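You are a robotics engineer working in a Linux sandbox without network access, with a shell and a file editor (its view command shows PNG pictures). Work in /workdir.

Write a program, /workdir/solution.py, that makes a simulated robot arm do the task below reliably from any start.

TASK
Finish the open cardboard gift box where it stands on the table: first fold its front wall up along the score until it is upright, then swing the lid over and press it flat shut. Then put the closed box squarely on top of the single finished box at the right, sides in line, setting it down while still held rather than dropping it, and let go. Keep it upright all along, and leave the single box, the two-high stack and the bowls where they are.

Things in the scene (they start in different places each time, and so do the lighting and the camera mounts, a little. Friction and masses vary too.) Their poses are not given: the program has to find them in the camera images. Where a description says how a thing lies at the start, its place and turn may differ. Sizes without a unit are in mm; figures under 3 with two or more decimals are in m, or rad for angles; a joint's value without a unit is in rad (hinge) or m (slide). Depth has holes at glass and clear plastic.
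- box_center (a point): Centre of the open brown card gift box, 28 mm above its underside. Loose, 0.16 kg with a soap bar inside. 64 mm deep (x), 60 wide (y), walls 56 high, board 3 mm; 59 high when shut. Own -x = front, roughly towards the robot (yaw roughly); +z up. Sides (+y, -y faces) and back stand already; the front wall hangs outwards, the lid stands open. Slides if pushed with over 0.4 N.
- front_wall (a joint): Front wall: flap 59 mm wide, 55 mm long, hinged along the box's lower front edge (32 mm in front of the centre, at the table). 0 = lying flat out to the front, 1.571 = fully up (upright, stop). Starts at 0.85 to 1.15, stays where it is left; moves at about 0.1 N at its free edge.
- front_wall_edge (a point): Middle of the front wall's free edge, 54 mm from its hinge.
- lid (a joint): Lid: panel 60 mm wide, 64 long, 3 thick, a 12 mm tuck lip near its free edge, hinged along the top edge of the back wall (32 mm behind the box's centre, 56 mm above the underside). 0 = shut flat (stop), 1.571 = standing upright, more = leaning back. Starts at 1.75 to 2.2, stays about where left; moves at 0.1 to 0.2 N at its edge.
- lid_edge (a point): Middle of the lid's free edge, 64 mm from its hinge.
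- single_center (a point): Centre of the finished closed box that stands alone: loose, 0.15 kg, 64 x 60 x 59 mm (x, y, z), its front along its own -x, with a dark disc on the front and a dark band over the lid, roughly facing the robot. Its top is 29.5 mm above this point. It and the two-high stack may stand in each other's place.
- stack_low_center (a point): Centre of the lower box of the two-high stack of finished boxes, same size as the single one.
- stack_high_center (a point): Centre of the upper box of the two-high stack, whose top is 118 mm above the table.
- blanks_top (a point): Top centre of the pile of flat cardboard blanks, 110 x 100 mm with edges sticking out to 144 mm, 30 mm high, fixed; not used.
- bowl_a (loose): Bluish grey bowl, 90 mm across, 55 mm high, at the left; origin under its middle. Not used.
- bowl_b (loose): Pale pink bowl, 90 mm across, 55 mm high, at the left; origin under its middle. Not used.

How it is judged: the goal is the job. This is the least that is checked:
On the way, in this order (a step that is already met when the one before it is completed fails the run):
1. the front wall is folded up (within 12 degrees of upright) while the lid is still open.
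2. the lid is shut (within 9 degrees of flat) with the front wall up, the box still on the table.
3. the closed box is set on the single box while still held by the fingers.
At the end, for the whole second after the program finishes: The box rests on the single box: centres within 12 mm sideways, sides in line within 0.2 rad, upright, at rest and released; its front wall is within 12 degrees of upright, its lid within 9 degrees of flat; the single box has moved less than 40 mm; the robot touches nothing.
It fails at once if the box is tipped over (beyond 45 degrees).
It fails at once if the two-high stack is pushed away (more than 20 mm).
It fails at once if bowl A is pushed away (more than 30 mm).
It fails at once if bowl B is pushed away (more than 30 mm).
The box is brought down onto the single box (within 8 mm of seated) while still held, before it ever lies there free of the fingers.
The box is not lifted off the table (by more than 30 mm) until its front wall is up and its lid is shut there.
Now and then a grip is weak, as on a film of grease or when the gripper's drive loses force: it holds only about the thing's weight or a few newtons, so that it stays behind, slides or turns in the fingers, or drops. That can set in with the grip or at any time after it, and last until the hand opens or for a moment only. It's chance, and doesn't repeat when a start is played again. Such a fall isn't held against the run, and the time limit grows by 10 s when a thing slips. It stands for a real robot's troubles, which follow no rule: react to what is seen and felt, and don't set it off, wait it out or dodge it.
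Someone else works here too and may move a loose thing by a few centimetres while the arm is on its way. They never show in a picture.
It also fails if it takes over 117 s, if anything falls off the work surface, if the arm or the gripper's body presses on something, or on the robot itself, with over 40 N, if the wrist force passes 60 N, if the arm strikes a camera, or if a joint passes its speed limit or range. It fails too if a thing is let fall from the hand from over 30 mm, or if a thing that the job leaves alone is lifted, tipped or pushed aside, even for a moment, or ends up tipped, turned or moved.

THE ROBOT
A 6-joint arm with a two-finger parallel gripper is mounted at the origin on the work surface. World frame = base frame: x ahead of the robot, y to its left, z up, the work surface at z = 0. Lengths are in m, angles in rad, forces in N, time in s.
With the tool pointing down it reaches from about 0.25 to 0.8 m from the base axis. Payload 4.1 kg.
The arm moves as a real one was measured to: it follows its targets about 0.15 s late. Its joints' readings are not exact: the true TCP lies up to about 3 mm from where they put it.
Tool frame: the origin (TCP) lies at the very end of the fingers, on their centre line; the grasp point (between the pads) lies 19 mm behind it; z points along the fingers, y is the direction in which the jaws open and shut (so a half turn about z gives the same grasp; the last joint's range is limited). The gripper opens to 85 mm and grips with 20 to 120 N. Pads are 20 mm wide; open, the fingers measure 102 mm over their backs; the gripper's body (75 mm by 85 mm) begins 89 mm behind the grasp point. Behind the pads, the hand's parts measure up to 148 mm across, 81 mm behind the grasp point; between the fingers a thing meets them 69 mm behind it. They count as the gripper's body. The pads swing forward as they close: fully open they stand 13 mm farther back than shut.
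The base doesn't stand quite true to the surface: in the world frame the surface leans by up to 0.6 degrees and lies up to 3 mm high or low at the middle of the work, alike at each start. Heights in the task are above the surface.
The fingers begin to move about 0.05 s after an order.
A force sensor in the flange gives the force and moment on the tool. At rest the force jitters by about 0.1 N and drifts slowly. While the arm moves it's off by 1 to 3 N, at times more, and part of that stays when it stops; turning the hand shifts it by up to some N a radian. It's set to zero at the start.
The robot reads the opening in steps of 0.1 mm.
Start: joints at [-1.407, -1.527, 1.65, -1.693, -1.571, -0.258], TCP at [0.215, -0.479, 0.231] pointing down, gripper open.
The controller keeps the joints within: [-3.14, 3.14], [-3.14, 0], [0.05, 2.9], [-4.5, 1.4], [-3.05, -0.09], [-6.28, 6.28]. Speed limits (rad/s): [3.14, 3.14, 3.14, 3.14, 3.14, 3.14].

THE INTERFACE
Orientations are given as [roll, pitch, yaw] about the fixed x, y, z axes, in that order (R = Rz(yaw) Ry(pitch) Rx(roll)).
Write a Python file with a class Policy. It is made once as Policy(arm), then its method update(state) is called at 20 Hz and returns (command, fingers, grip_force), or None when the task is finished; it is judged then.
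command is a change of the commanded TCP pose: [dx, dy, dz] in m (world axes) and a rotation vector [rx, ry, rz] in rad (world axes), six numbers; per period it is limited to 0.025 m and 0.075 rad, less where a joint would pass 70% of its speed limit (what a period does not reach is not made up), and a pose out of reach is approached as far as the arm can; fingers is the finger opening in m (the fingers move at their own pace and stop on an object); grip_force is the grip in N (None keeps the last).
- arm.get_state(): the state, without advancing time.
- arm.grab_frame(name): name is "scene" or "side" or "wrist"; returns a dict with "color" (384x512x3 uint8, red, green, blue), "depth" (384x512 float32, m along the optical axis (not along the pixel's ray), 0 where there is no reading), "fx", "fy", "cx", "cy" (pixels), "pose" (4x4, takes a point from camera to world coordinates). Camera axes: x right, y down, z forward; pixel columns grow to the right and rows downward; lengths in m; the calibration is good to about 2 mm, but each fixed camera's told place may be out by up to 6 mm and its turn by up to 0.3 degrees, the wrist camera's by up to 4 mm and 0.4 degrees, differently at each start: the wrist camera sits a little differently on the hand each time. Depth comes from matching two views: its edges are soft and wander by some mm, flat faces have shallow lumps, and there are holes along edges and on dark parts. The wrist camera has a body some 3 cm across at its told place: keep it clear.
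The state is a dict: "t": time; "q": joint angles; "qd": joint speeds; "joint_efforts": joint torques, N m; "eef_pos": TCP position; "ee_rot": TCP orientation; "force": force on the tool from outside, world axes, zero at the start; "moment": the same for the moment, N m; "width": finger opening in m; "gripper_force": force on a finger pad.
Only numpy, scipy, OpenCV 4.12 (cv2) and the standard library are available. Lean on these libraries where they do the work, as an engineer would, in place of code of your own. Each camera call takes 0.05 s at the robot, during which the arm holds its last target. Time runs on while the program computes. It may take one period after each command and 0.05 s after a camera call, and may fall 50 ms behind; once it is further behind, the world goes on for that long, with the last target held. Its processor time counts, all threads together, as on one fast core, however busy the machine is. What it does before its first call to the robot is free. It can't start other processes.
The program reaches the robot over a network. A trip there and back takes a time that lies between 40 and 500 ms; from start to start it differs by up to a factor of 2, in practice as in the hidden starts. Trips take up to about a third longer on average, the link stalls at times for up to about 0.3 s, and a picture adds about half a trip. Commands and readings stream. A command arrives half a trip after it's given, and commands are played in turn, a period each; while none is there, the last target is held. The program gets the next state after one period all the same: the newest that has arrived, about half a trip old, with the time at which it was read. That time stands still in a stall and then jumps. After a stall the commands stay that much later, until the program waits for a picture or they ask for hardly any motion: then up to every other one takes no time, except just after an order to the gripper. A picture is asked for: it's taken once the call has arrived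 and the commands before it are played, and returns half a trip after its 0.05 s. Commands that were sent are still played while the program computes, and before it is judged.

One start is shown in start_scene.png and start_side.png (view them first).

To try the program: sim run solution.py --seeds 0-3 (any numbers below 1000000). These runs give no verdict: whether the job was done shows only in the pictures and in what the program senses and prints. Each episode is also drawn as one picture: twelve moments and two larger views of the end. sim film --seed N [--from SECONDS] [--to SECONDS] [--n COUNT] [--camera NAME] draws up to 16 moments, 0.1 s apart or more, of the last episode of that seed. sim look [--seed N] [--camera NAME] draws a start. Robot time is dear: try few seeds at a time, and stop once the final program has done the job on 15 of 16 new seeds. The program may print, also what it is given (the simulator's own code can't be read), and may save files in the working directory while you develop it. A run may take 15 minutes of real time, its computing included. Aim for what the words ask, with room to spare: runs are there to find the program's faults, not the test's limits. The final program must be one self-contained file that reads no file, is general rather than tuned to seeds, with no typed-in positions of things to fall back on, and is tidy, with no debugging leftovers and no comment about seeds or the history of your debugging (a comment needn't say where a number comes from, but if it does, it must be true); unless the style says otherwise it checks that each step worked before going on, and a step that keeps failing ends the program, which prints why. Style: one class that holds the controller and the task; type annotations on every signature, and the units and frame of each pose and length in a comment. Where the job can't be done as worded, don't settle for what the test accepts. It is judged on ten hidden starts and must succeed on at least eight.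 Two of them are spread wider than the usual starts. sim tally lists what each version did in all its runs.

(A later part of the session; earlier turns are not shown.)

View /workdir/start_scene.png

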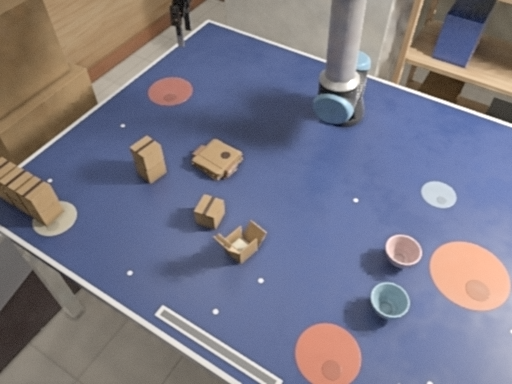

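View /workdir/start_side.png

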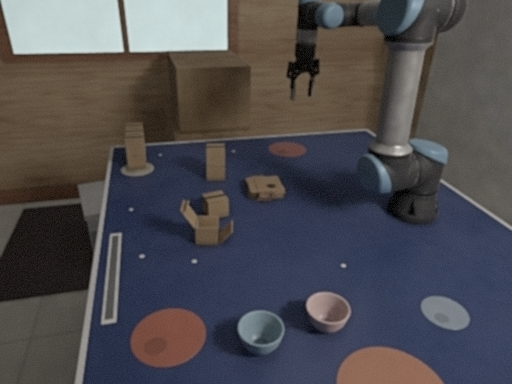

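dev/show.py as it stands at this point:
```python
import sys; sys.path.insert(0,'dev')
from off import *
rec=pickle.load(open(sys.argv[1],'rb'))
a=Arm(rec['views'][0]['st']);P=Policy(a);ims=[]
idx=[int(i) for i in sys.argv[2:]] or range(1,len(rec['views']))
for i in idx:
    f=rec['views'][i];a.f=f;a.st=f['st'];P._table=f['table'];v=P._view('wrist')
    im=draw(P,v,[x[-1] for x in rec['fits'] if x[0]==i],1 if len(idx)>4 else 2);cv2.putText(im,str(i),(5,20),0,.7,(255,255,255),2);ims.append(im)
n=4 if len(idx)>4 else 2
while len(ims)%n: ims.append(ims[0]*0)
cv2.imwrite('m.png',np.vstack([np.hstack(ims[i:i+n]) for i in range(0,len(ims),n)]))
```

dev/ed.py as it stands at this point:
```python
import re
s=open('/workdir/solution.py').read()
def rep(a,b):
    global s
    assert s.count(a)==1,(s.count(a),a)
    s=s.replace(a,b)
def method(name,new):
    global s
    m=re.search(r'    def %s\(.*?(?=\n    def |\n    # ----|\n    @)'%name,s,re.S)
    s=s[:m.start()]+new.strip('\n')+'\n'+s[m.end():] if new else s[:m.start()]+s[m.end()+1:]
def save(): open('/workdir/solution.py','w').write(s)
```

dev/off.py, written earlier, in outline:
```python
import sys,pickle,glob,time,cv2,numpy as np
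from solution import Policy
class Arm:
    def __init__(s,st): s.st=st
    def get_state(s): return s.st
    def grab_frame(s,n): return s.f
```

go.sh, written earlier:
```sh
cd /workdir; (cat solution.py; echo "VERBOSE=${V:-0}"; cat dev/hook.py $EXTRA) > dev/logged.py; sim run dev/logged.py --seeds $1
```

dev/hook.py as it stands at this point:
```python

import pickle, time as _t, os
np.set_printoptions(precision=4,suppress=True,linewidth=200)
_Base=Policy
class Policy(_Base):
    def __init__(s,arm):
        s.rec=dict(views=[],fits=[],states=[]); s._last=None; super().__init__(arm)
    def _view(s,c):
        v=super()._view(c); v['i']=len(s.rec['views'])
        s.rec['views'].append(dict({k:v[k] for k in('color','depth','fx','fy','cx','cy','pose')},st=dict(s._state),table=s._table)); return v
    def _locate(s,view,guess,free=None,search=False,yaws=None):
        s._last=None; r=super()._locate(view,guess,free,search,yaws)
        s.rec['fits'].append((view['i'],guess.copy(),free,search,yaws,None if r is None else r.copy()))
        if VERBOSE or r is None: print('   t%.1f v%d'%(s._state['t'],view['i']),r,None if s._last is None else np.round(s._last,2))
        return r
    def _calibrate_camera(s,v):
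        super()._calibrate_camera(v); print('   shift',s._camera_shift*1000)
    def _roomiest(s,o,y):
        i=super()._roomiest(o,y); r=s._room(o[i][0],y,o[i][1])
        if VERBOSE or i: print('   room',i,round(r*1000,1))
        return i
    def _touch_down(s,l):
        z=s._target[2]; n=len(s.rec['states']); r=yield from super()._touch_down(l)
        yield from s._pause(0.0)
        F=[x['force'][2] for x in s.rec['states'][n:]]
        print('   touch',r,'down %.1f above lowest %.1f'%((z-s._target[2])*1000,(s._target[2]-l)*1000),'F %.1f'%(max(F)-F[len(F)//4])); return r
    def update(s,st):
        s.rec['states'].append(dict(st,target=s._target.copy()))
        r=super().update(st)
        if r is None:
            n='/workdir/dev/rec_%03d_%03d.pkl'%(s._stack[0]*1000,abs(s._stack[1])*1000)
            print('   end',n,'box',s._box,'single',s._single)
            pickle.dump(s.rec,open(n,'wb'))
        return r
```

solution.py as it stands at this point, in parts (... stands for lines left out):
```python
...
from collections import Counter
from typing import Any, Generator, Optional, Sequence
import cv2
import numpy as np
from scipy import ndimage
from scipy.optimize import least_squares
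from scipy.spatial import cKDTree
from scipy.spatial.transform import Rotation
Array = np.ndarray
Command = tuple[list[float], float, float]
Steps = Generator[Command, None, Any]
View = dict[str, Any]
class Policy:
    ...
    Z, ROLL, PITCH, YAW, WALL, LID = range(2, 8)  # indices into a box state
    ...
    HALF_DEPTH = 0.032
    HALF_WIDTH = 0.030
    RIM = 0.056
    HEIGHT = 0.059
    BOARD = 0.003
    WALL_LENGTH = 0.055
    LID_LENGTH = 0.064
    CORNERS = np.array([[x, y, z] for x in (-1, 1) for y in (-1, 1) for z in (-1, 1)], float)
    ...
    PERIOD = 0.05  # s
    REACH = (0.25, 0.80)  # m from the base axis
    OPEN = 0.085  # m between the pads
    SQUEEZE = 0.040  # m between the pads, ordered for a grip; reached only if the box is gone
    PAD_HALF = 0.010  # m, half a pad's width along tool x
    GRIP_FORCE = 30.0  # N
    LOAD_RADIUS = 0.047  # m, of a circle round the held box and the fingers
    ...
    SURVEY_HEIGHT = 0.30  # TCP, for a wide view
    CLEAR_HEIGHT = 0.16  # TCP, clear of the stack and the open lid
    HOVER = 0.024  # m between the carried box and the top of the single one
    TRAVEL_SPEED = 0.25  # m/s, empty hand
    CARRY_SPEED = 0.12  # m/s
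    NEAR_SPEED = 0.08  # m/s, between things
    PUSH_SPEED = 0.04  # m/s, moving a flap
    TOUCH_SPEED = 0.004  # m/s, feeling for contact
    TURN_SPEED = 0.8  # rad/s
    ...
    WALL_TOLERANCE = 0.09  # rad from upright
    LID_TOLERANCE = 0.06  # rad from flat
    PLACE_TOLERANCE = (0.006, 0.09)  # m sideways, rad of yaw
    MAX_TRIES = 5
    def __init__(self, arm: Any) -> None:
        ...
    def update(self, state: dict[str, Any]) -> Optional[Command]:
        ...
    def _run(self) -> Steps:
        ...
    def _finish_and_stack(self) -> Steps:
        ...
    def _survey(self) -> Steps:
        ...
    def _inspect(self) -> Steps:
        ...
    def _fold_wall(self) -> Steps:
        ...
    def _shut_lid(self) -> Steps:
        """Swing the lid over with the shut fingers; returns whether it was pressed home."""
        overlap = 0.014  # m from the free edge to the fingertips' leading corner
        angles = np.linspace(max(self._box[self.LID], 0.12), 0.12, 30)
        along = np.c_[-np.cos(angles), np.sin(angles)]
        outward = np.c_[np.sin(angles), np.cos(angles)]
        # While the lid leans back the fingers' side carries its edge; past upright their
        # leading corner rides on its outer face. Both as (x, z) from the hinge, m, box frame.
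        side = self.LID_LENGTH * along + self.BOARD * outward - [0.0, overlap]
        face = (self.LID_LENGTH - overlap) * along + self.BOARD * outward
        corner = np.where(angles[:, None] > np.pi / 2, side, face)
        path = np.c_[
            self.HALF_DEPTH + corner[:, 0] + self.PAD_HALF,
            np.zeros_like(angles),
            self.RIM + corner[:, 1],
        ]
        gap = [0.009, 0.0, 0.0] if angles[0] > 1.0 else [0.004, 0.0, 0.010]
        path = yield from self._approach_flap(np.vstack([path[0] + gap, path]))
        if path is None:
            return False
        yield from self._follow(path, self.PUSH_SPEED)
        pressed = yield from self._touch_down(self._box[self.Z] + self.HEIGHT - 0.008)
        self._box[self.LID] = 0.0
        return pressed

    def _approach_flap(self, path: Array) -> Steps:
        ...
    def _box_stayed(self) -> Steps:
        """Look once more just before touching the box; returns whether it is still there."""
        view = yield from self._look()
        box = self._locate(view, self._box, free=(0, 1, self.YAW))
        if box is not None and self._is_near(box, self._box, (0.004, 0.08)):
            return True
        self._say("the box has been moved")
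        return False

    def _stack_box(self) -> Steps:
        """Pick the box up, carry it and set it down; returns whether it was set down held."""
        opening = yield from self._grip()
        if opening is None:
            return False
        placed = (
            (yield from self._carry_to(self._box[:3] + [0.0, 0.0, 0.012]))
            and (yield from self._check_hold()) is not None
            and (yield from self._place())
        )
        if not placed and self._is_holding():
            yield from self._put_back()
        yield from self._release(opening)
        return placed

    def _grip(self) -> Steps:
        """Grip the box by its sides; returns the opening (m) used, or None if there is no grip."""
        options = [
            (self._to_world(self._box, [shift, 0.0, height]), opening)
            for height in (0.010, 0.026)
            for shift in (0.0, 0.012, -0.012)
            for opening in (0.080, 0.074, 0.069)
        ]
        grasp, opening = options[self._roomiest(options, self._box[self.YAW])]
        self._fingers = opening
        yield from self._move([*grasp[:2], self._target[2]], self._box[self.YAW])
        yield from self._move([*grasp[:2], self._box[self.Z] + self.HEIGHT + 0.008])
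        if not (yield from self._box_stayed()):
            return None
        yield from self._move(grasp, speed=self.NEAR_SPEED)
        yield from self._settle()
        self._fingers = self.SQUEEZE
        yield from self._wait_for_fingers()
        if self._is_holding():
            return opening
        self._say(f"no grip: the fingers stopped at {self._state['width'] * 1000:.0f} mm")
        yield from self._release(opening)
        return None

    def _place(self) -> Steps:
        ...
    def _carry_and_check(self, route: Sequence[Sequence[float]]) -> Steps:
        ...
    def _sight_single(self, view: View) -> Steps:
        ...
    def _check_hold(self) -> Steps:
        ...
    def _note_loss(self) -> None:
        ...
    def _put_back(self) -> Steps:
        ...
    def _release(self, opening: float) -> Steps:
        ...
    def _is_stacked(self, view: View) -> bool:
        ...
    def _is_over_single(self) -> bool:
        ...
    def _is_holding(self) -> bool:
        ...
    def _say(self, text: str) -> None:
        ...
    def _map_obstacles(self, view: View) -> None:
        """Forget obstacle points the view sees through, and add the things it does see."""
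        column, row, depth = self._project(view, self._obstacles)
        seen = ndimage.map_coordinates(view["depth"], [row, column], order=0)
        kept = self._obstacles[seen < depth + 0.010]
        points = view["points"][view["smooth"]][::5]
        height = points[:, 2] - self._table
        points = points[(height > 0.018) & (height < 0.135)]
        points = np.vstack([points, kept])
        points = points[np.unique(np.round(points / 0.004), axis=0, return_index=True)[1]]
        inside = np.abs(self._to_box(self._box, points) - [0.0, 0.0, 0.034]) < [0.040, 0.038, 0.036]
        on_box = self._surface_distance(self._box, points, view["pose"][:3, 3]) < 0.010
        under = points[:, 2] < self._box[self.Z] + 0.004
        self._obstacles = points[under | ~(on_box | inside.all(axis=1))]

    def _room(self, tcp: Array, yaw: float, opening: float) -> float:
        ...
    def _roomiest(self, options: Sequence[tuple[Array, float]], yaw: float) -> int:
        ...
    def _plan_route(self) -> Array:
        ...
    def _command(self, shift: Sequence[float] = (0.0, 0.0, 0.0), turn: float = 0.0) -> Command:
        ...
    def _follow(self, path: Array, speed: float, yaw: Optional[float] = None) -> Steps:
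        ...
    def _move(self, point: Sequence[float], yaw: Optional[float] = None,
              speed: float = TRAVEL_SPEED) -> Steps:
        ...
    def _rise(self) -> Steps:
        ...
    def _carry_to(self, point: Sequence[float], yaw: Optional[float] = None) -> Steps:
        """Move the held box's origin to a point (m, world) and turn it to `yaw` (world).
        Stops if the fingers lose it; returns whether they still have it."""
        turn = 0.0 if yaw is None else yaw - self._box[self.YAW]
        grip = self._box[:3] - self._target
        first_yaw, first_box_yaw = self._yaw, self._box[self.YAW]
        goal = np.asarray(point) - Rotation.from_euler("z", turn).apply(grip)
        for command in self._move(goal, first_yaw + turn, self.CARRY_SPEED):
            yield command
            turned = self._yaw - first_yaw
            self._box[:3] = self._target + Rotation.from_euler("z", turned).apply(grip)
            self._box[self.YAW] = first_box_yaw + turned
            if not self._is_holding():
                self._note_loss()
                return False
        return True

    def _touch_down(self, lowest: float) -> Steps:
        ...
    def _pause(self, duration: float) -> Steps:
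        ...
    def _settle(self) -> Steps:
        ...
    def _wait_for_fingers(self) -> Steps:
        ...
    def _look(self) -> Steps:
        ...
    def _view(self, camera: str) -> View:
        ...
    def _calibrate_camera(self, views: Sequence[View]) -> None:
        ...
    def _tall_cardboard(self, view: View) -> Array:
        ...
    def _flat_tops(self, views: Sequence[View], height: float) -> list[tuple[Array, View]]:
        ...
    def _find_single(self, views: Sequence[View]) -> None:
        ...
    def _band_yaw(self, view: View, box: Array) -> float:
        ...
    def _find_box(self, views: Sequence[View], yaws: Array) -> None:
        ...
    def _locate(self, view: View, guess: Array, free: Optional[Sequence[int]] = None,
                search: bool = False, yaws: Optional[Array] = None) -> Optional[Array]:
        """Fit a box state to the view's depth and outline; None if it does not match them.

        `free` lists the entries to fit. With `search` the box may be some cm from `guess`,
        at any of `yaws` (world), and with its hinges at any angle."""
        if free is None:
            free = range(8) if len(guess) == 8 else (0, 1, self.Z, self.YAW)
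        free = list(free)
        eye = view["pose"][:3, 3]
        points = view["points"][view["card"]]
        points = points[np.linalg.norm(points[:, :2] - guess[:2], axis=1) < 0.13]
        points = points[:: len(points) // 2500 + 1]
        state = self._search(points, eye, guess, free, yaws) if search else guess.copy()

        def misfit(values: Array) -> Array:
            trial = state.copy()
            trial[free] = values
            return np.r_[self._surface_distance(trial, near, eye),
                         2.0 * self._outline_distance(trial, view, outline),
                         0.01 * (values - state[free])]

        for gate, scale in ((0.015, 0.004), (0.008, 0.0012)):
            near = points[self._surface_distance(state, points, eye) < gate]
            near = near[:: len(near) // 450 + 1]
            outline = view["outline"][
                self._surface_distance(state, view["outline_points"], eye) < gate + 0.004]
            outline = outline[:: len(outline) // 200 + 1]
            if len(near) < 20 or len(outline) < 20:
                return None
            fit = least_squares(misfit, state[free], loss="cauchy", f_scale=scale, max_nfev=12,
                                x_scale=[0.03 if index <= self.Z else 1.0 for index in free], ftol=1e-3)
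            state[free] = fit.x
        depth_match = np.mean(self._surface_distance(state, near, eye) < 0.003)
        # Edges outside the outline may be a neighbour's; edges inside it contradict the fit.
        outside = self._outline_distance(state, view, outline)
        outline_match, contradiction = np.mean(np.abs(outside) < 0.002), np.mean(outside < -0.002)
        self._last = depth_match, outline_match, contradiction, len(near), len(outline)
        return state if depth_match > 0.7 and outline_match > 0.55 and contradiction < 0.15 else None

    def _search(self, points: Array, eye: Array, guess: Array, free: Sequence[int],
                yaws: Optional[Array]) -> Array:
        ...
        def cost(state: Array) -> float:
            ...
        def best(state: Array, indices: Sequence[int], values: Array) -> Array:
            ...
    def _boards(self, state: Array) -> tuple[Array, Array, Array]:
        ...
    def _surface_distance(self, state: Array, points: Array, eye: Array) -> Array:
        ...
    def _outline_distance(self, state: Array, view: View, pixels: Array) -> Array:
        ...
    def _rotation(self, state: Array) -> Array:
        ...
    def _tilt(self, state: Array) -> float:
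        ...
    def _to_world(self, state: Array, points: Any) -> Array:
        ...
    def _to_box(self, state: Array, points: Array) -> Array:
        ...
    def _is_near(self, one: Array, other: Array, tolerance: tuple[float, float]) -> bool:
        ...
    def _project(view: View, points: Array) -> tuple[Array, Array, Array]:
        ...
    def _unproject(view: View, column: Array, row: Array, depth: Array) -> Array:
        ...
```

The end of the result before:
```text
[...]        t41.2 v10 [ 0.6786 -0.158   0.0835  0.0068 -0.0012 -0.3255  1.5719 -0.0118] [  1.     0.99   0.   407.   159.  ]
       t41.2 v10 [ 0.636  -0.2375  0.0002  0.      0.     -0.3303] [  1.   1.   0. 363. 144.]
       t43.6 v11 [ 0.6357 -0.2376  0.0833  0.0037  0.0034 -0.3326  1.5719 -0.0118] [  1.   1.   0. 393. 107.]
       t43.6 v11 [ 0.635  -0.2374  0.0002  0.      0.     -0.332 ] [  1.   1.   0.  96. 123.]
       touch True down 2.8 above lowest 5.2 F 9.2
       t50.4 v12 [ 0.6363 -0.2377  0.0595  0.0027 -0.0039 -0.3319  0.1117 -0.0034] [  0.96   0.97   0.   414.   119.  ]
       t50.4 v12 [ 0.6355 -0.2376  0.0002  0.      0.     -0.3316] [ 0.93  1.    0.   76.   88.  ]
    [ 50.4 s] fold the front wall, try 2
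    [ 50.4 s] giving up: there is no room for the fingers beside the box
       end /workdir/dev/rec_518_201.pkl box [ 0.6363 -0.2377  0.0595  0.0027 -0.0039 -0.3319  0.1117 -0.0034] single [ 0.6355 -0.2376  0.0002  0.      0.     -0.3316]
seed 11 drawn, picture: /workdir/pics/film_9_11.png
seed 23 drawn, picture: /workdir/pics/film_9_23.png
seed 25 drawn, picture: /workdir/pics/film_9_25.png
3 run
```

```bash
cd /workdir; python3 dev/show.py dev/rec_518_201.pkl 10 11 12 7
```

View /workdir/m.png

View /workdir/pics/film_9_25.png

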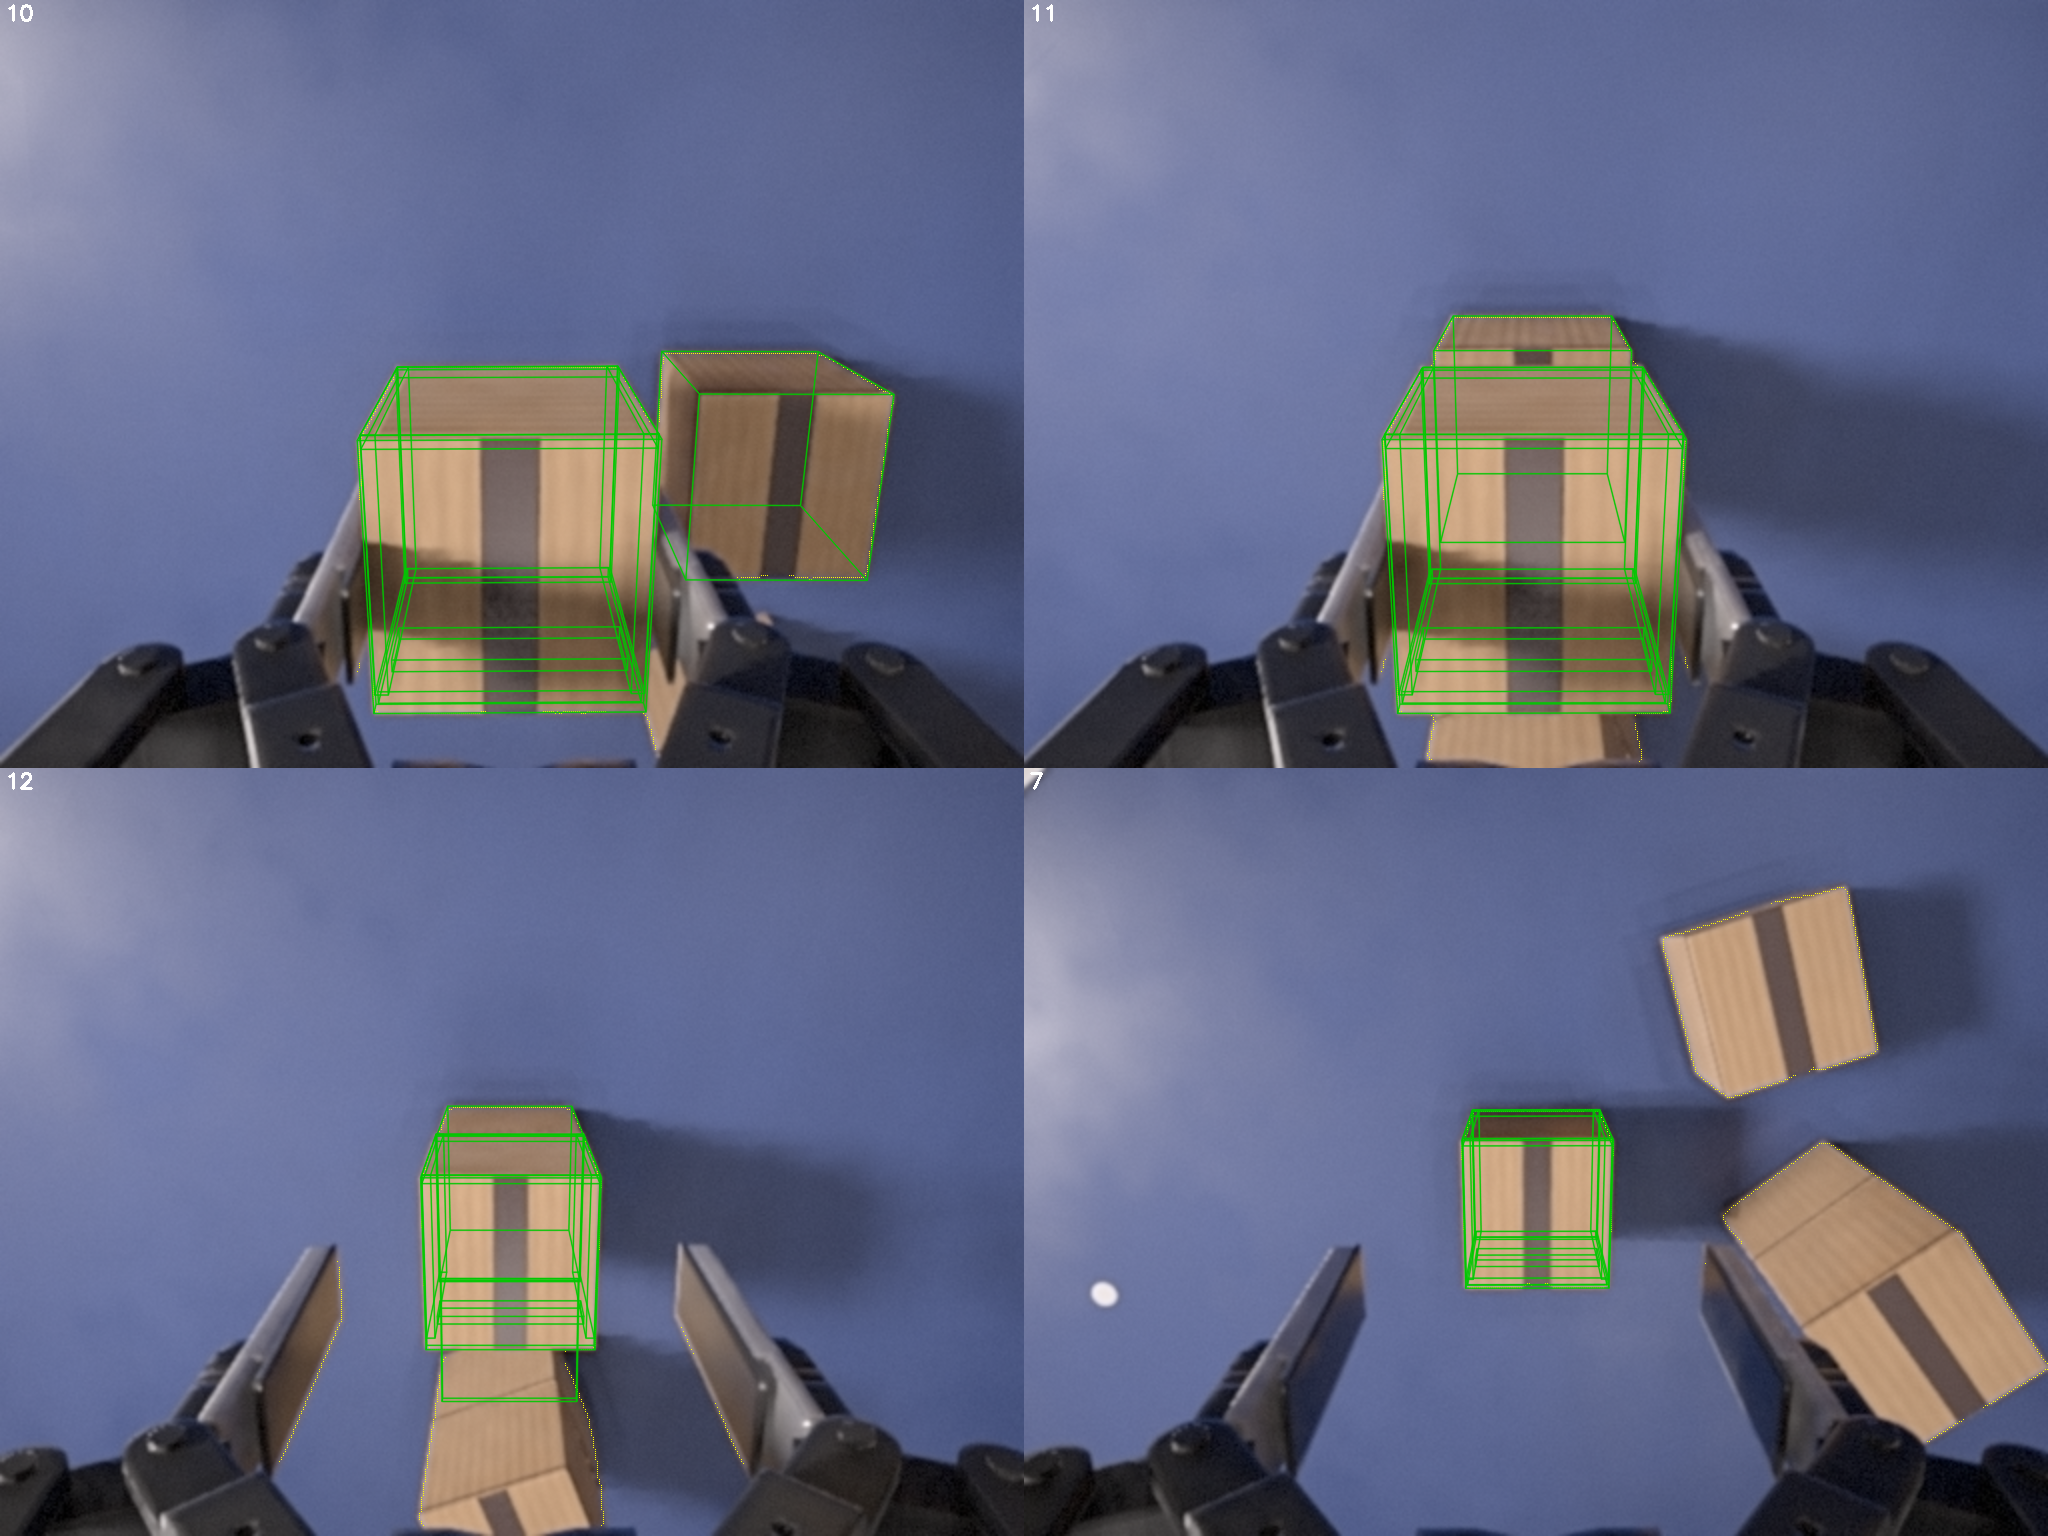

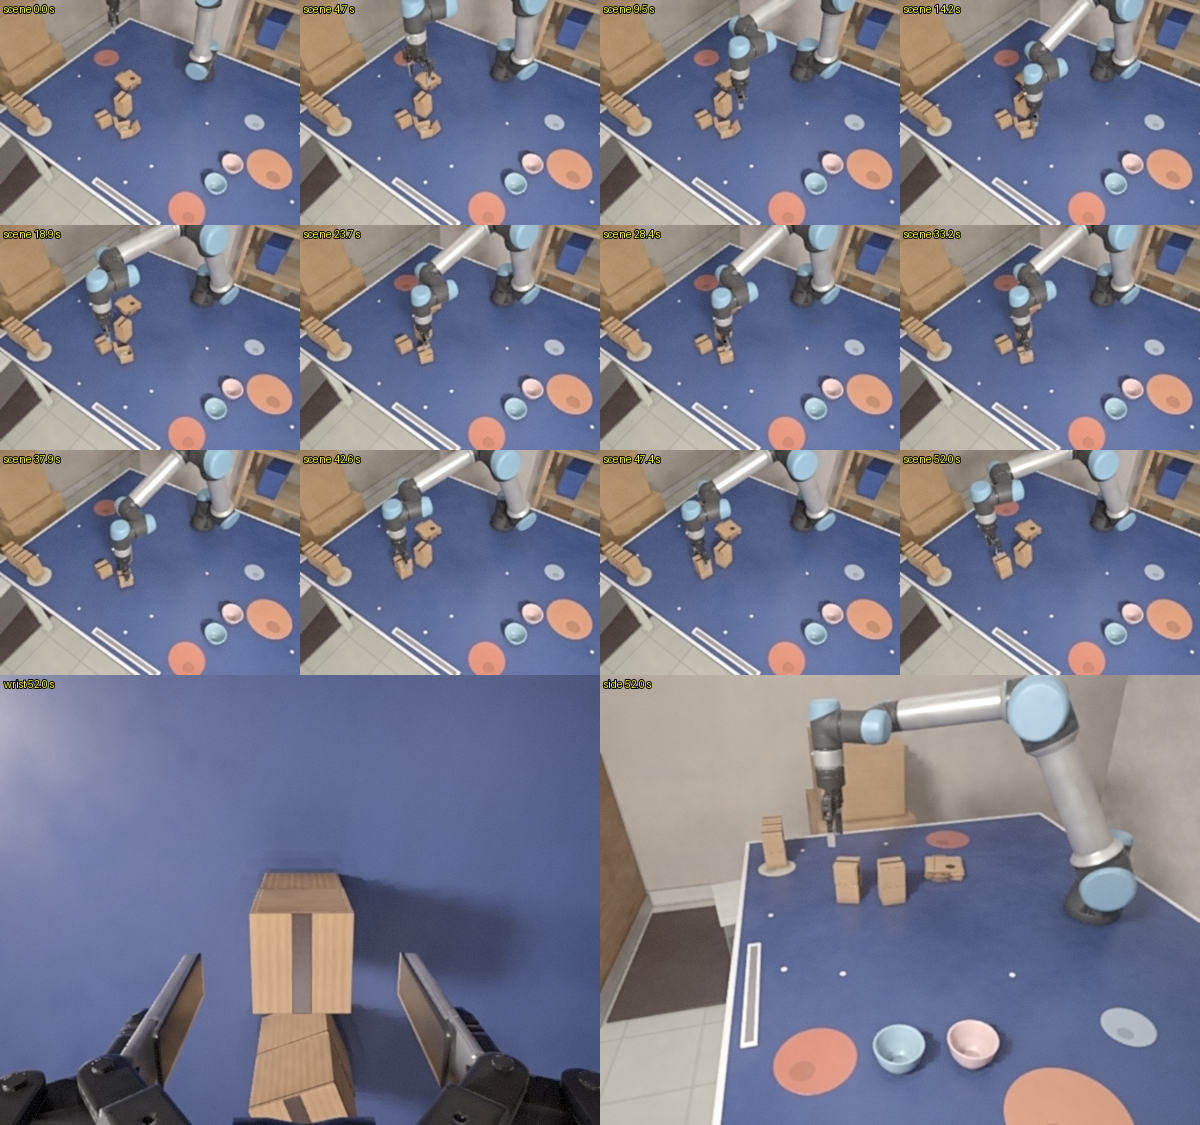

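```bash
cd /workdir; python3 - <<'E'
import sys; sys.path.insert(0,'dev')
from ed import *
method('_search','''
    def _search(self, view: View, points: Array, guess: Array, free: Sequence[int],
                yaws: Optional[Array]) -> Array:
        """The box state on a coarse grid round `guess` that explains most points (m, world)."""
        points = points[:: len(points) // 350 + 1]

        def unexplained(state: Array) -> float:
            distance = self._surface_distance(state, points, view["pose"][:3, 3])
            return float(np.sum(np.minimum(distance / 0.008, 1.0) ** 2))

        def flap_cost(state: Array) -> float:
            """As above, but a flap cannot be where the camera sees past it."""
            centres, rotations, halves = self._boards(state)
            lattice = np.mgrid[-0.7:0.7:4j, -0.7:0.7:4j, -0.7:0.7:4j].reshape(3, -1).T
            samples = centres[:, None] + (lattice * halves[:, None]) @ rotations.transpose(0, 2, 1)
            return unexplained(state) + np.count_nonzero(self._sees_past(view, samples.reshape(-1, 3)))

        def varied(state: Array, indices: Sequence[int], values: Any) -> Array:
            trials = np.tile(state, (len(values) + 1, 1))
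            trials[1:, indices] = np.reshape(values, (len(values), -1))
            return trials

        if yaws is None:
            yaws = guess[self.YAW] + np.array([0.0, -0.3, 0.3])
        steps = np.linspace(-0.048, 0.048, 9)
        grid = [(guess[0] + x, guess[1] + y, yaw) for x in steps for y in steps for yaw in yaws]
        state = min(varied(guess, [0, 1, self.YAW], grid), key=unexplained)
        if self.LID in free:
            state = min(varied(state, [self.LID], np.arange(0.0, 2.9, 0.1)), key=flap_cost)
            state = min(varied(state, [self.WALL], np.arange(np.pi / 2, 0.0, -0.1)), key=flap_cost)
        return state

    def _sees_past(self, view: View, points: Array) -> Array:
        """For each point (m, world), whether the view's depth there reaches well beyond it."""
        column, row, depth = self._project(view, points)
        return ndimage.map_coordinates(view["depth"], [row, column], order=0) > depth + 0.010
''')
rep("self._search(points, eye, guess, free, yaws)","self._search(view, points, guess, free, yaws)")
rep('''        column, row, depth = self._project(view, self._obstacles)
        seen = ndimage.map_coordinates(view["depth"], [row, column], order=0)
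        kept = self._obstacles[seen < depth + 0.010]
''','''        kept = self._obstacles[~self._sees_past(view, self._obstacles)]
''')
save()
E
cat > dev/replay.py <<'E'
import sys; sys.path.insert(0,'dev')
from off import *
rng=np.random.default_rng(0); n=bad=0
for fn in sorted(glob.glob('dev/rec_*.pkl')):
    rec=pickle.load(open(fn,'rb'))
    a=Arm(rec['views'][0]['st']);P=Policy(a)
    for i,guess,free,search,yaws,res in rec['fits']:
        f=rec['views'][i];a.f=f;a.st=f['st'];P._table=f['table'];v=P._view('wrist')
        for k in range(4 if search and yaws is None else 1):
            g=guess.copy()
            if k and res is not None:
                an=rng.uniform(0,7);g[:2]=res[:2]+rng.uniform(.02,.05)*np.array([np.cos(an),np.sin(an)]);g[5]=res[5]+rng.uniform(-.35,.35)
            P._last=None;r=P._locate(v,g,free,search,yaws);n+=1
            if (r is None)!=(res is None) or (r is not None and (np.abs(r-res)>[.004,.004,.004,.05,.05,.05,.06,.06][:len(r)]).any()):
                bad+=1;print(fn,i,k,'\n g',g,'\n was',res,'\n now',r,P._last and np.round(P._last,2))
print(n,bad)
E
python3 dev/replay.py
```

```text
dev/rec_518_201.pkl 12 0 
 g [ 0.636  -0.2375  0.0592  0.0037  0.0034 -0.3303  1.5719 -0.0118] 
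 was [ 0.6363 -0.2377  0.0595  0.0027 -0.0039 -0.3319  0.1117 -0.0034] 
 now [ 0.6366 -0.2377  0.0592  0.0041 -0.0111 -0.3329  1.5759  0.0056] [  1.     0.97   0.   399.   120.  ]
dev/rec_518_201.pkl 12 1 
 g [ 0.5912 -0.2497  0.0592  0.0037  0.0034 -0.0281  1.5719 -0.0118] 
 was [ 0.6363 -0.2377  0.0595  0.0027 -0.0039 -0.3319  0.1117 -0.0034] 
 now [ 0.6366 -0.2377  0.0592  0.0041 -0.011  -0.3329  1.5747  0.0055] [  1.     0.97   0.   399.   120.  ]
dev/rec_518_201.pkl 12 2 
 g [ 0.6064 -0.2156  0.0592  0.0037  0.0034 -0.4566  1.5719 -0.0118] 
 was [ 0.6363 -0.2377  0.0595  0.0027 -0.0039 -0.3319  0.1117 -0.0034] 
 now [ 0.6366 -0.2377  0.0592  0.004  -0.011  -0.3329  1.5755  0.0054] [  1.     0.97   0.   399.   120.  ]
dev/rec_518_201.pkl 12 3 
 g [ 0.6205 -0.2634  0.0592  0.0037  0.0034 -0.4078  1.5719 -0.0118] 
 was [ 0.6363 -0.2377  0.0595  0.0027 -0.0039 -0.3319  0.1117 -0.0034] 
 now [ 0.6366 -0.2377  0.0592  0.004  -0.0109 -0.3329  1.5752  0.0054] [  1.     0.97   0.   399.   120.  ]
dev/rec_548_369.pkl 7 1 
 g [ 0.5203 -0.0292  0.0003 -0.0011 -0.0006 -0.3566  1.5729  0.    ] 
 was [ 0.5379 -0.0062 -0.0007 -0.0057 -0.0074 -0.477   1.5754  0.0066] 
 now [ 0.5379 -0.0062 -0.0006 -0.0063 -0.0075 -0.4771 -0.7572  0.0055] [  1.   1.   0. 337. 150.]
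dev/rec_567_199.pkl 12 1 
 g [ 0.5062 -0.2227  0.0601 -0.0008 -0.0142 -0.0778  1.5713  0.0176] 
 was [ 0.4743 -0.2429  0.0604 -0.0028 -0.0073  0.0484  1.5582  0.0127] 
 now [ 0.5611 -0.2006  0.0653 -0.0034  0.1355  0.2675 -0.4752 -0.1332] [  0.97   0.98   0.02 315.   178.  ]
dev/rec_639_138.pkl 12 1 
 g [ 0.5365 -0.3804  0.0552  0.0096 -0.0116  0.3866  1.5978  0.0116] 
 was [ 0.5797 -0.3704  0.0556  0.0035 -0.0055  0.3146  1.6017  0.0039] 
 now [ 0.5805 -0.37    0.055   0.0058 -0.0218  0.3141  1.5103  0.0206] [  0.99   0.97   0.   381.   150.  ]
dev/rec_639_138.pkl 12 2 
 g [ 0.5737 -0.4174  0.0552  0.0096 -0.0116  0.0103  1.5978  0.0116] 
 was [ 0.5797 -0.3704  0.0556  0.0035 -0.0055  0.3146  1.6017  0.0039] 
 now [ 0.5801 -0.3702  0.0552  0.0041 -0.0143  0.3143  1.5168  0.0146] [  0.99   0.97   0.   381.   150.  ]
dev/rec_639_138.pkl 12 3 
 g [ 0.6082 -0.3837  0.0552  0.0096 -0.0116  0.1925  1.5978  0.0116] 
 was [ 0.5797 -0.3704  0.0556  0.0035 -0.0055  0.3146  1.6017  0.0039] 
 now [ 0.5796 -0.3705  0.0556  0.0019 -0.0012  0.3144  1.5267  0.0009] [  0.99   0.97   0.   381.   150.  ]
166 9
```

```bash
cd /workdir; python3 - <<'E'
import sys; sys.path.insert(0,'dev')
from ed import *
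method('_search','''
    def _search_place(self, view: View, points: Array, guess: Array, yaws: Optional[Array]) -> Array:
        """The box state on a coarse grid round `guess` that explains most points (m, world)."""
        if yaws is None:
            yaws = guess[self.YAW] + np.array([0.0, -0.3, 0.3])
        steps = np.linspace(-0.048, 0.048, 9)
        grid = [(guess[0] + x, guess[1] + y, yaw) for x in steps for y in steps for yaw in yaws]
        trials = np.tile(guess, (len(grid), 1))
        trials[:, [0, 1, self.YAW]] = grid
        return min(trials, key=lambda trial: self._unexplained(trial, view, points))

    def _search_hinges(self, view: View, points: Array, state: Array, guess: Array) -> Array:
        """`state` with the hinge angles that explain most points (m, world) and put no board
        where the camera sees past it. A hidden flap keeps its angle from `guess`."""
        lattice = np.mgrid[-0.7:0.7:4j, -0.7:0.7:4j, -0.7:0.7:4j].reshape(3, -1).T

        def cost(trial: Array) -> float:
            centres, rotations, halves = self._boards(trial)
            samples = centres[:, None] + (lattice * halves[:, None]) @ rotations.transpose(0, 2, 1)
            return (self._unexplained(trial, view, points)
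                    + np.count_nonzero(self._sees_past(view, samples.reshape(-1, 3)))
                    + 8.0 * np.abs(trial - guess)[self.WALL :].sum())

        for hinge, widest in ((self.LID, 3.0), (self.WALL, np.pi / 2)):
            trials = np.tile(state, (31, 1))
            trials[:, hinge] = np.r_[min(guess[hinge], widest), np.linspace(0.0, widest, 30)]
            state = min(trials, key=cost)
        return state

    def _unexplained(self, state: Array, view: View, points: Array) -> float:
        """A soft count of the points (m, world) that do not lie on the box."""
        distance = self._surface_distance(state, points, view["pose"][:3, 3])
        return float(np.sum(np.minimum(distance / 0.008, 1.0) ** 2))
''')
rep('''        points = points[:: len(points) // 2500 + 1]
        state = self._search(view, points, guess, free, yaws) if search else guess.copy()
''','''        points = points[np.linalg.norm(points[:, :2] - self._stack, axis=1) > 0.046]
        points = points[:: len(points) // 2500 + 1]
        few = points[:: len(points) // 350 + 1]
        state = self._search_place(view, few, guess, yaws) if search else guess.copy()
''')
rep('''(0.008, 0.0012)):
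''','''(0.008, 0.0012)):
            if search and self.LID in free:
                state = self._search_hinges(view, few, state, guess)
''')
method('_roomiest','''
    def _roomiest(self, options: Sequence[tuple[Array, float]], yaw: float, least: float = 0.002) -> int:
        """Index of the first (TCP in m, world; opening in m) with ample room, or the most.
        It is a failure if none leaves a gap of `least` (m)."""
        rooms = np.minimum([self._room(tcp, yaw, opening) for tcp, opening in options], 0.012)
        if rooms.max() < least:
            raise RuntimeError("there is no room for the fingers beside the box")
        return int(np.argmax(rooms))
''')
method('_release','''
    def _release(self) -> Steps:
        """Open the fingers as far as there is room, and lift them clear of the box."""
        options = [(self._target, opening) for opening in self.GRIP_OPENINGS]
        self._fingers = options[self._roomiest(options, self._yaw, least=0.0)][1]
        yield from self._wait_for_fingers()
        clear = max(self._box[self.Z] + self.HEIGHT + 0.010, self._target[2])
        yield from self._move([*self._target[:2], clear], speed=self.NEAR_SPEED)
''')
rep("for opening in (0.080, 0.074, 0.069)","for opening in self.GRIP_OPENINGS")
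rep("    SQUEEZE =","    GRIP_OPENINGS = (0.080, 0.074, 0.069)  # m between the pads, to pass beside the box\n    SQUEEZE =")
s_=None
rep('''        opening = yield from self._grip()
        if opening is None:
''','''        if not (yield from self._grip()):
''')
rep('''        yield from self._release(opening)
        return placed''','''        yield from self._release()
        return placed''')
rep("returns the opening (m) used, or None if there is no grip.","returns whether the fingers have it.")
rep('''        grasp, opening = options[self._roomiest(options, self._box[self.YAW])]
        self._fingers = opening
''','''        grasp, self._fingers = options[self._roomiest(options, self._box[self.YAW])]
''')
rep('''            return None
        yield from self._move(grasp''','''            return False
        yield from self._move(grasp''')
rep("            return opening\n","            return True\n")
rep('''        yield from self._release(opening)
        return None''','''        yield from self._release()
        return False''')
save()
E
sed -i 's/def _roomiest(s,o,y):/def _roomiest(s,o,y,least=.002):/; s/_roomiest(o,y)/_roomiest(o,y,least)/; s/if VERBOSE or i: print/if VERBOSE or i or r<.02: print/' dev/hook.py
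sed -i "s/    a=Arm(rec\['views'\]\[0\]\['st'\]);P=Policy(a)/&;P._stack=np.array([int(fn[8:11]),-int(fn[12:15])])*.001/" dev/replay.py; rm dev/rec_000_000.pkl; python3 dev/replay.py | grep -v '^ g' | tail -30
```

```bash
cd /workdir; bash dev/go.sh 100-107
```

```text
dev/rec_518_201.pkl 12 0 
 was [ 0.6363 -0.2377  0.0595  0.0027 -0.0039 -0.3319  0.1117 -0.0034] 
 now [ 0.6367 -0.2377  0.0592  0.0046 -0.0137 -0.3327  1.5303  0.007 ] [  1.     0.97   0.   361.   120.  ]
dev/rec_518_201.pkl 12 1 
 was [ 0.6363 -0.2377  0.0595  0.0027 -0.0039 -0.3319  0.1117 -0.0034] 
 now [ 0.6367 -0.2377  0.0592  0.0046 -0.0137 -0.3327  1.53    0.007 ] [  1.     0.97   0.   361.   120.  ]
dev/rec_518_201.pkl 12 2 
 was [ 0.6363 -0.2377  0.0595  0.0027 -0.0039 -0.3319  0.1117 -0.0034] 
 now [ 0.6367 -0.2377  0.0592  0.0046 -0.0138 -0.3327  1.5304  0.0071] [  1.     0.97   0.   361.   120.  ]
dev/rec_518_201.pkl 12 3 
 was [ 0.6363 -0.2377  0.0595  0.0027 -0.0039 -0.3319  0.1117 -0.0034] 
 now [ 0.6367 -0.2377  0.0592  0.0046 -0.0137 -0.3327  1.5318  0.007 ] [  1.     0.97   0.   361.   120.  ]
dev/rec_566_356.pkl 1 0 
 was [ 0.5663 -0.3565  0.0593  0.      0.     -0.549 ] 
 now None None
dev/rec_566_356.pkl 1 0 
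 was [ 0.5663 -0.3565  0.0593  0.      0.     -0.5493] 
 now None None
166 6
```

```text
seed 100: ran (56.84 s, 0.93 s of it while the program computed)
  peaks (forces smoothed over 0.04 s; joint_speed as a share of its limit): {'wrist_N': 13.01, 'joint_speed': 0.22}
  printed:
       shift [1.6243 0.2996 0.    ]
    [  8.8 s] fold the front wall, try 1
    [ 17.6 s] shut the lid, try 1
       touch True down 8.4 above lowest 5.5 F 4.7
    [ 31.8 s] stack the box, try 1
       touch True down 2.8 above lowest 5.2 F 7.6
    [ 55.2 s] done: the closed box stands on the single box
       end /workdir/dev/rec_584_177.pkl box [ 0.6212 -0.3389  0.0594 -0.0041 -0.0066 -0.064   1.5718  0.0031] single [ 0.6209 -0.3381  0.0001  0.      0.     -0.0723]
seed 101: ran (56.25 s, 0.9 s of it while the program computed)
  peaks (forces smoothed over 0.04 s; joint_speed as a share of its limit): {'wrist_N': 13.74, 'joint_speed': 0.19}
  printed:
       shift [ 0.791  -0.5144  0.    ]
    [  8.8 s] fold the front wall, try 1
    [ 17.9 s] shut the lid, try 1
       touch True down 9.9 above lowest 4.0 F 8.0
    [ 32.8 s] stack the box, try 1
       touch True down 3.1 above lowest 4.9 F 7.2
    [ 54.6 s] done: the closed box stands on the single box
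       end /workdir/dev/rec_653_214.pkl box [ 0.5258 -0.4399  0.0604  0.0008 -0.0002 -0.6578  1.5716  0.0014] single [ 0.5236 -0.4395  0.0013  0.      0.     -0.6485]
seed 102: ran (53.1 s, 0.91 s of it while the program computed)
  peaks (forces smoothed over 0.04 s; joint_speed as a share of its limit): {'wrist_N': 13.18, 'joint_speed': 0.26}; upsets: ['box was moved 26 mm at 7.3 s']
  printed:
       shift [-2.1964  0.5663  0.    ]
    [  8.7 s] fold the front wall, try 1
    [ 17.9 s] shut the lid, try 1
       touch True down 4.5 above lowest 9.3 F 5.9
    [ 30.0 s] stack the box, try 1
       touch True down 3.2 above lowest 4.8 F 7.2
    [ 51.5 s] done: the closed box stands on the single box
       end /workdir/dev/rec_609_170.pkl box [ 0.5719 -0.31    0.0558 -0.0049  0.0048 -0.3277  1.5708 -0.0058] single [ 0.572  -0.3104 -0.0038  0.      0.     -0.326 ]
seed 103: ran (50.33 s, 0.95 s of it while the program computed)
  peaks (forces smoothed over 0.04 s; joint_speed as a share of its limit): {'wrist_N': 12.45, 'joint_speed': 0.19}; upsets: ['box was moved 18 mm at 7.1 s']
  printed:
       shift [ 0.747  -1.8537  0.    ]
    [  8.2 s] fold the front wall, try 1
    [ 16.7 s] shut the lid, try 1
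       touch True down 7.5 above lowest 6.4 F 5.3
    [ 29.6 s] stack the box, try 1
       touch True down 2.6 above lowest 5.4 F 6.8
    [ 48.8 s] done: the closed box stands on the single box
       end /workdir/dev/rec_596_368.pkl box [ 0.6299 -0.2257  0.059  -0.0021 -0.0053  0.1882  1.5669  0.0079] single [ 0.6279 -0.2257  0.0001  0.      0.      0.1816]
seed 104: ran (57.24 s, 0.87 s of it while the program computed)
  peaks (forces smoothed over 0.04 s; joint_speed as a share of its limit): {'wrist_N': 13.92, 'joint_speed': 0.19}
  printed:
       shift [1.1568 0.8349 0.    ]
    [  9.3 s] fold the front wall, try 1
    [ 18.6 s] shut the lid, try 1
       touch True down 8.3 above lowest 5.6 F 5.2
    [ 33.5 s] stack the box, try 1
       touch True down 2.2 above lowest 5.8 F 7.6
    [ 55.6 s] done: the closed box stands on the single box
       end /workdir/dev/rec_603_374.pkl box [ 0.5236 -0.2924  0.0594 -0.0008 -0.0042 -0.2194  1.567  -0.0008] single [ 0.5216 -0.2922  0.0005  0.      0.     -0.2171]
seed 105: ran (52.78 s, 0.88 s of it while the program computed)
  peaks (forces smoothed over 0.04 s; joint_speed as a share of its limit): {'wrist_N': 14.71, 'joint_speed': 0.18}; upsets: ['box was moved 29 mm at 7.4 s']
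  printed:
       shift [-1.6508 -3.6025  0.    ]
    [  8.2 s] fold the front wall, try 1
    [ 17.1 s] shut the lid, try 1
       touch True down 8.8 above lowest 5.0 F 5.7
    [ 29.8 s] stack the box, try 1
       touch True down 3.3 above lowest 4.7 F 9.9
    [ 51.2 s] done: the closed box stands on the single box
       end /workdir/dev/rec_629_149.pkl box [ 0.5177 -0.3269  0.0594  0.0003  0.0011 -0.43    1.5603 -0.0019] single [ 0.5165 -0.3264  0.0003  0.      0.     -0.4226]
seed 106: ran (57.97 s, 0.84 s of it while the program computed)
  peaks (forces smoothed over 0.04 s; joint_speed as a share of its limit): {'wrist_N': 12.72, 'joint_speed': 0.2}
  printed:
       shift [-0.6979 -0.5535  0.    ]
    [  9.6 s] fold the front wall, try 1
    [ 18.5 s] shut the lid, try 1
       touch True down 6.8 above lowest 6.9 F 5.1
    [ 32.1 s] stack the box, try 1
       touch True down 3.1 above lowest 4.9 F 7.2
    [ 56.3 s] done: the closed box stands on the single box
       end /workdir/dev/rec_548_213.pkl box [ 0.6481 -0.246   0.0583 -0.0023 -0.022   0.1032  1.5727  0.0196] single [ 0.648  -0.2466  0.0001  0.      0.      0.0996]
seed 107: ran (53.18 s, 0.78 s of it while the program computed)
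  peaks (forces smoothed over 0.04 s; joint_speed as a share of its limit): {'wrist_N': 12.86, 'joint_speed': 0.21}
  printed:
       shift [-0.5109 -1.1229  0.    ]
    [  9.5 s] fold the front wall, try 1
    [ 18.4 s] shut the lid, try 1
       touch True down 5.4 above lowest 8.4 F 5.7
    [ 30.6 s] stack the box, try 1
       touch True down 3.0 above lowest 5.0 F 6.6
    [ 51.6 s] done: the closed box stands on the single box
       end /workdir/dev/rec_587_362.pkl box [ 0.5814 -0.2355  0.0567  0.0017 -0.0041 -0.2129  1.5691  0.0004] single [ 0.58   -0.2359 -0.0023  0.      0.     -0.2022]
seed 100 drawn, picture: /workdir/pics/film_17_100.png
seed 101 drawn, picture: /workdir/pics/film_17_101.png
seed 102 drawn, picture: /workdir/pics/film_17_102.png
seed 103 drawn, picture: /workdir/pics/film_17_103.png
seed 104 drawn, picture: /workdir/pics/film_17_104.png
seed 105 drawn, picture: /workdir/pics/film_17_105.png
seed 106 drawn, picture: /workdir/pics/film_17_106.png
seed 107 drawn, picture: /workdir/pics/film_17_107.png
8 run
```

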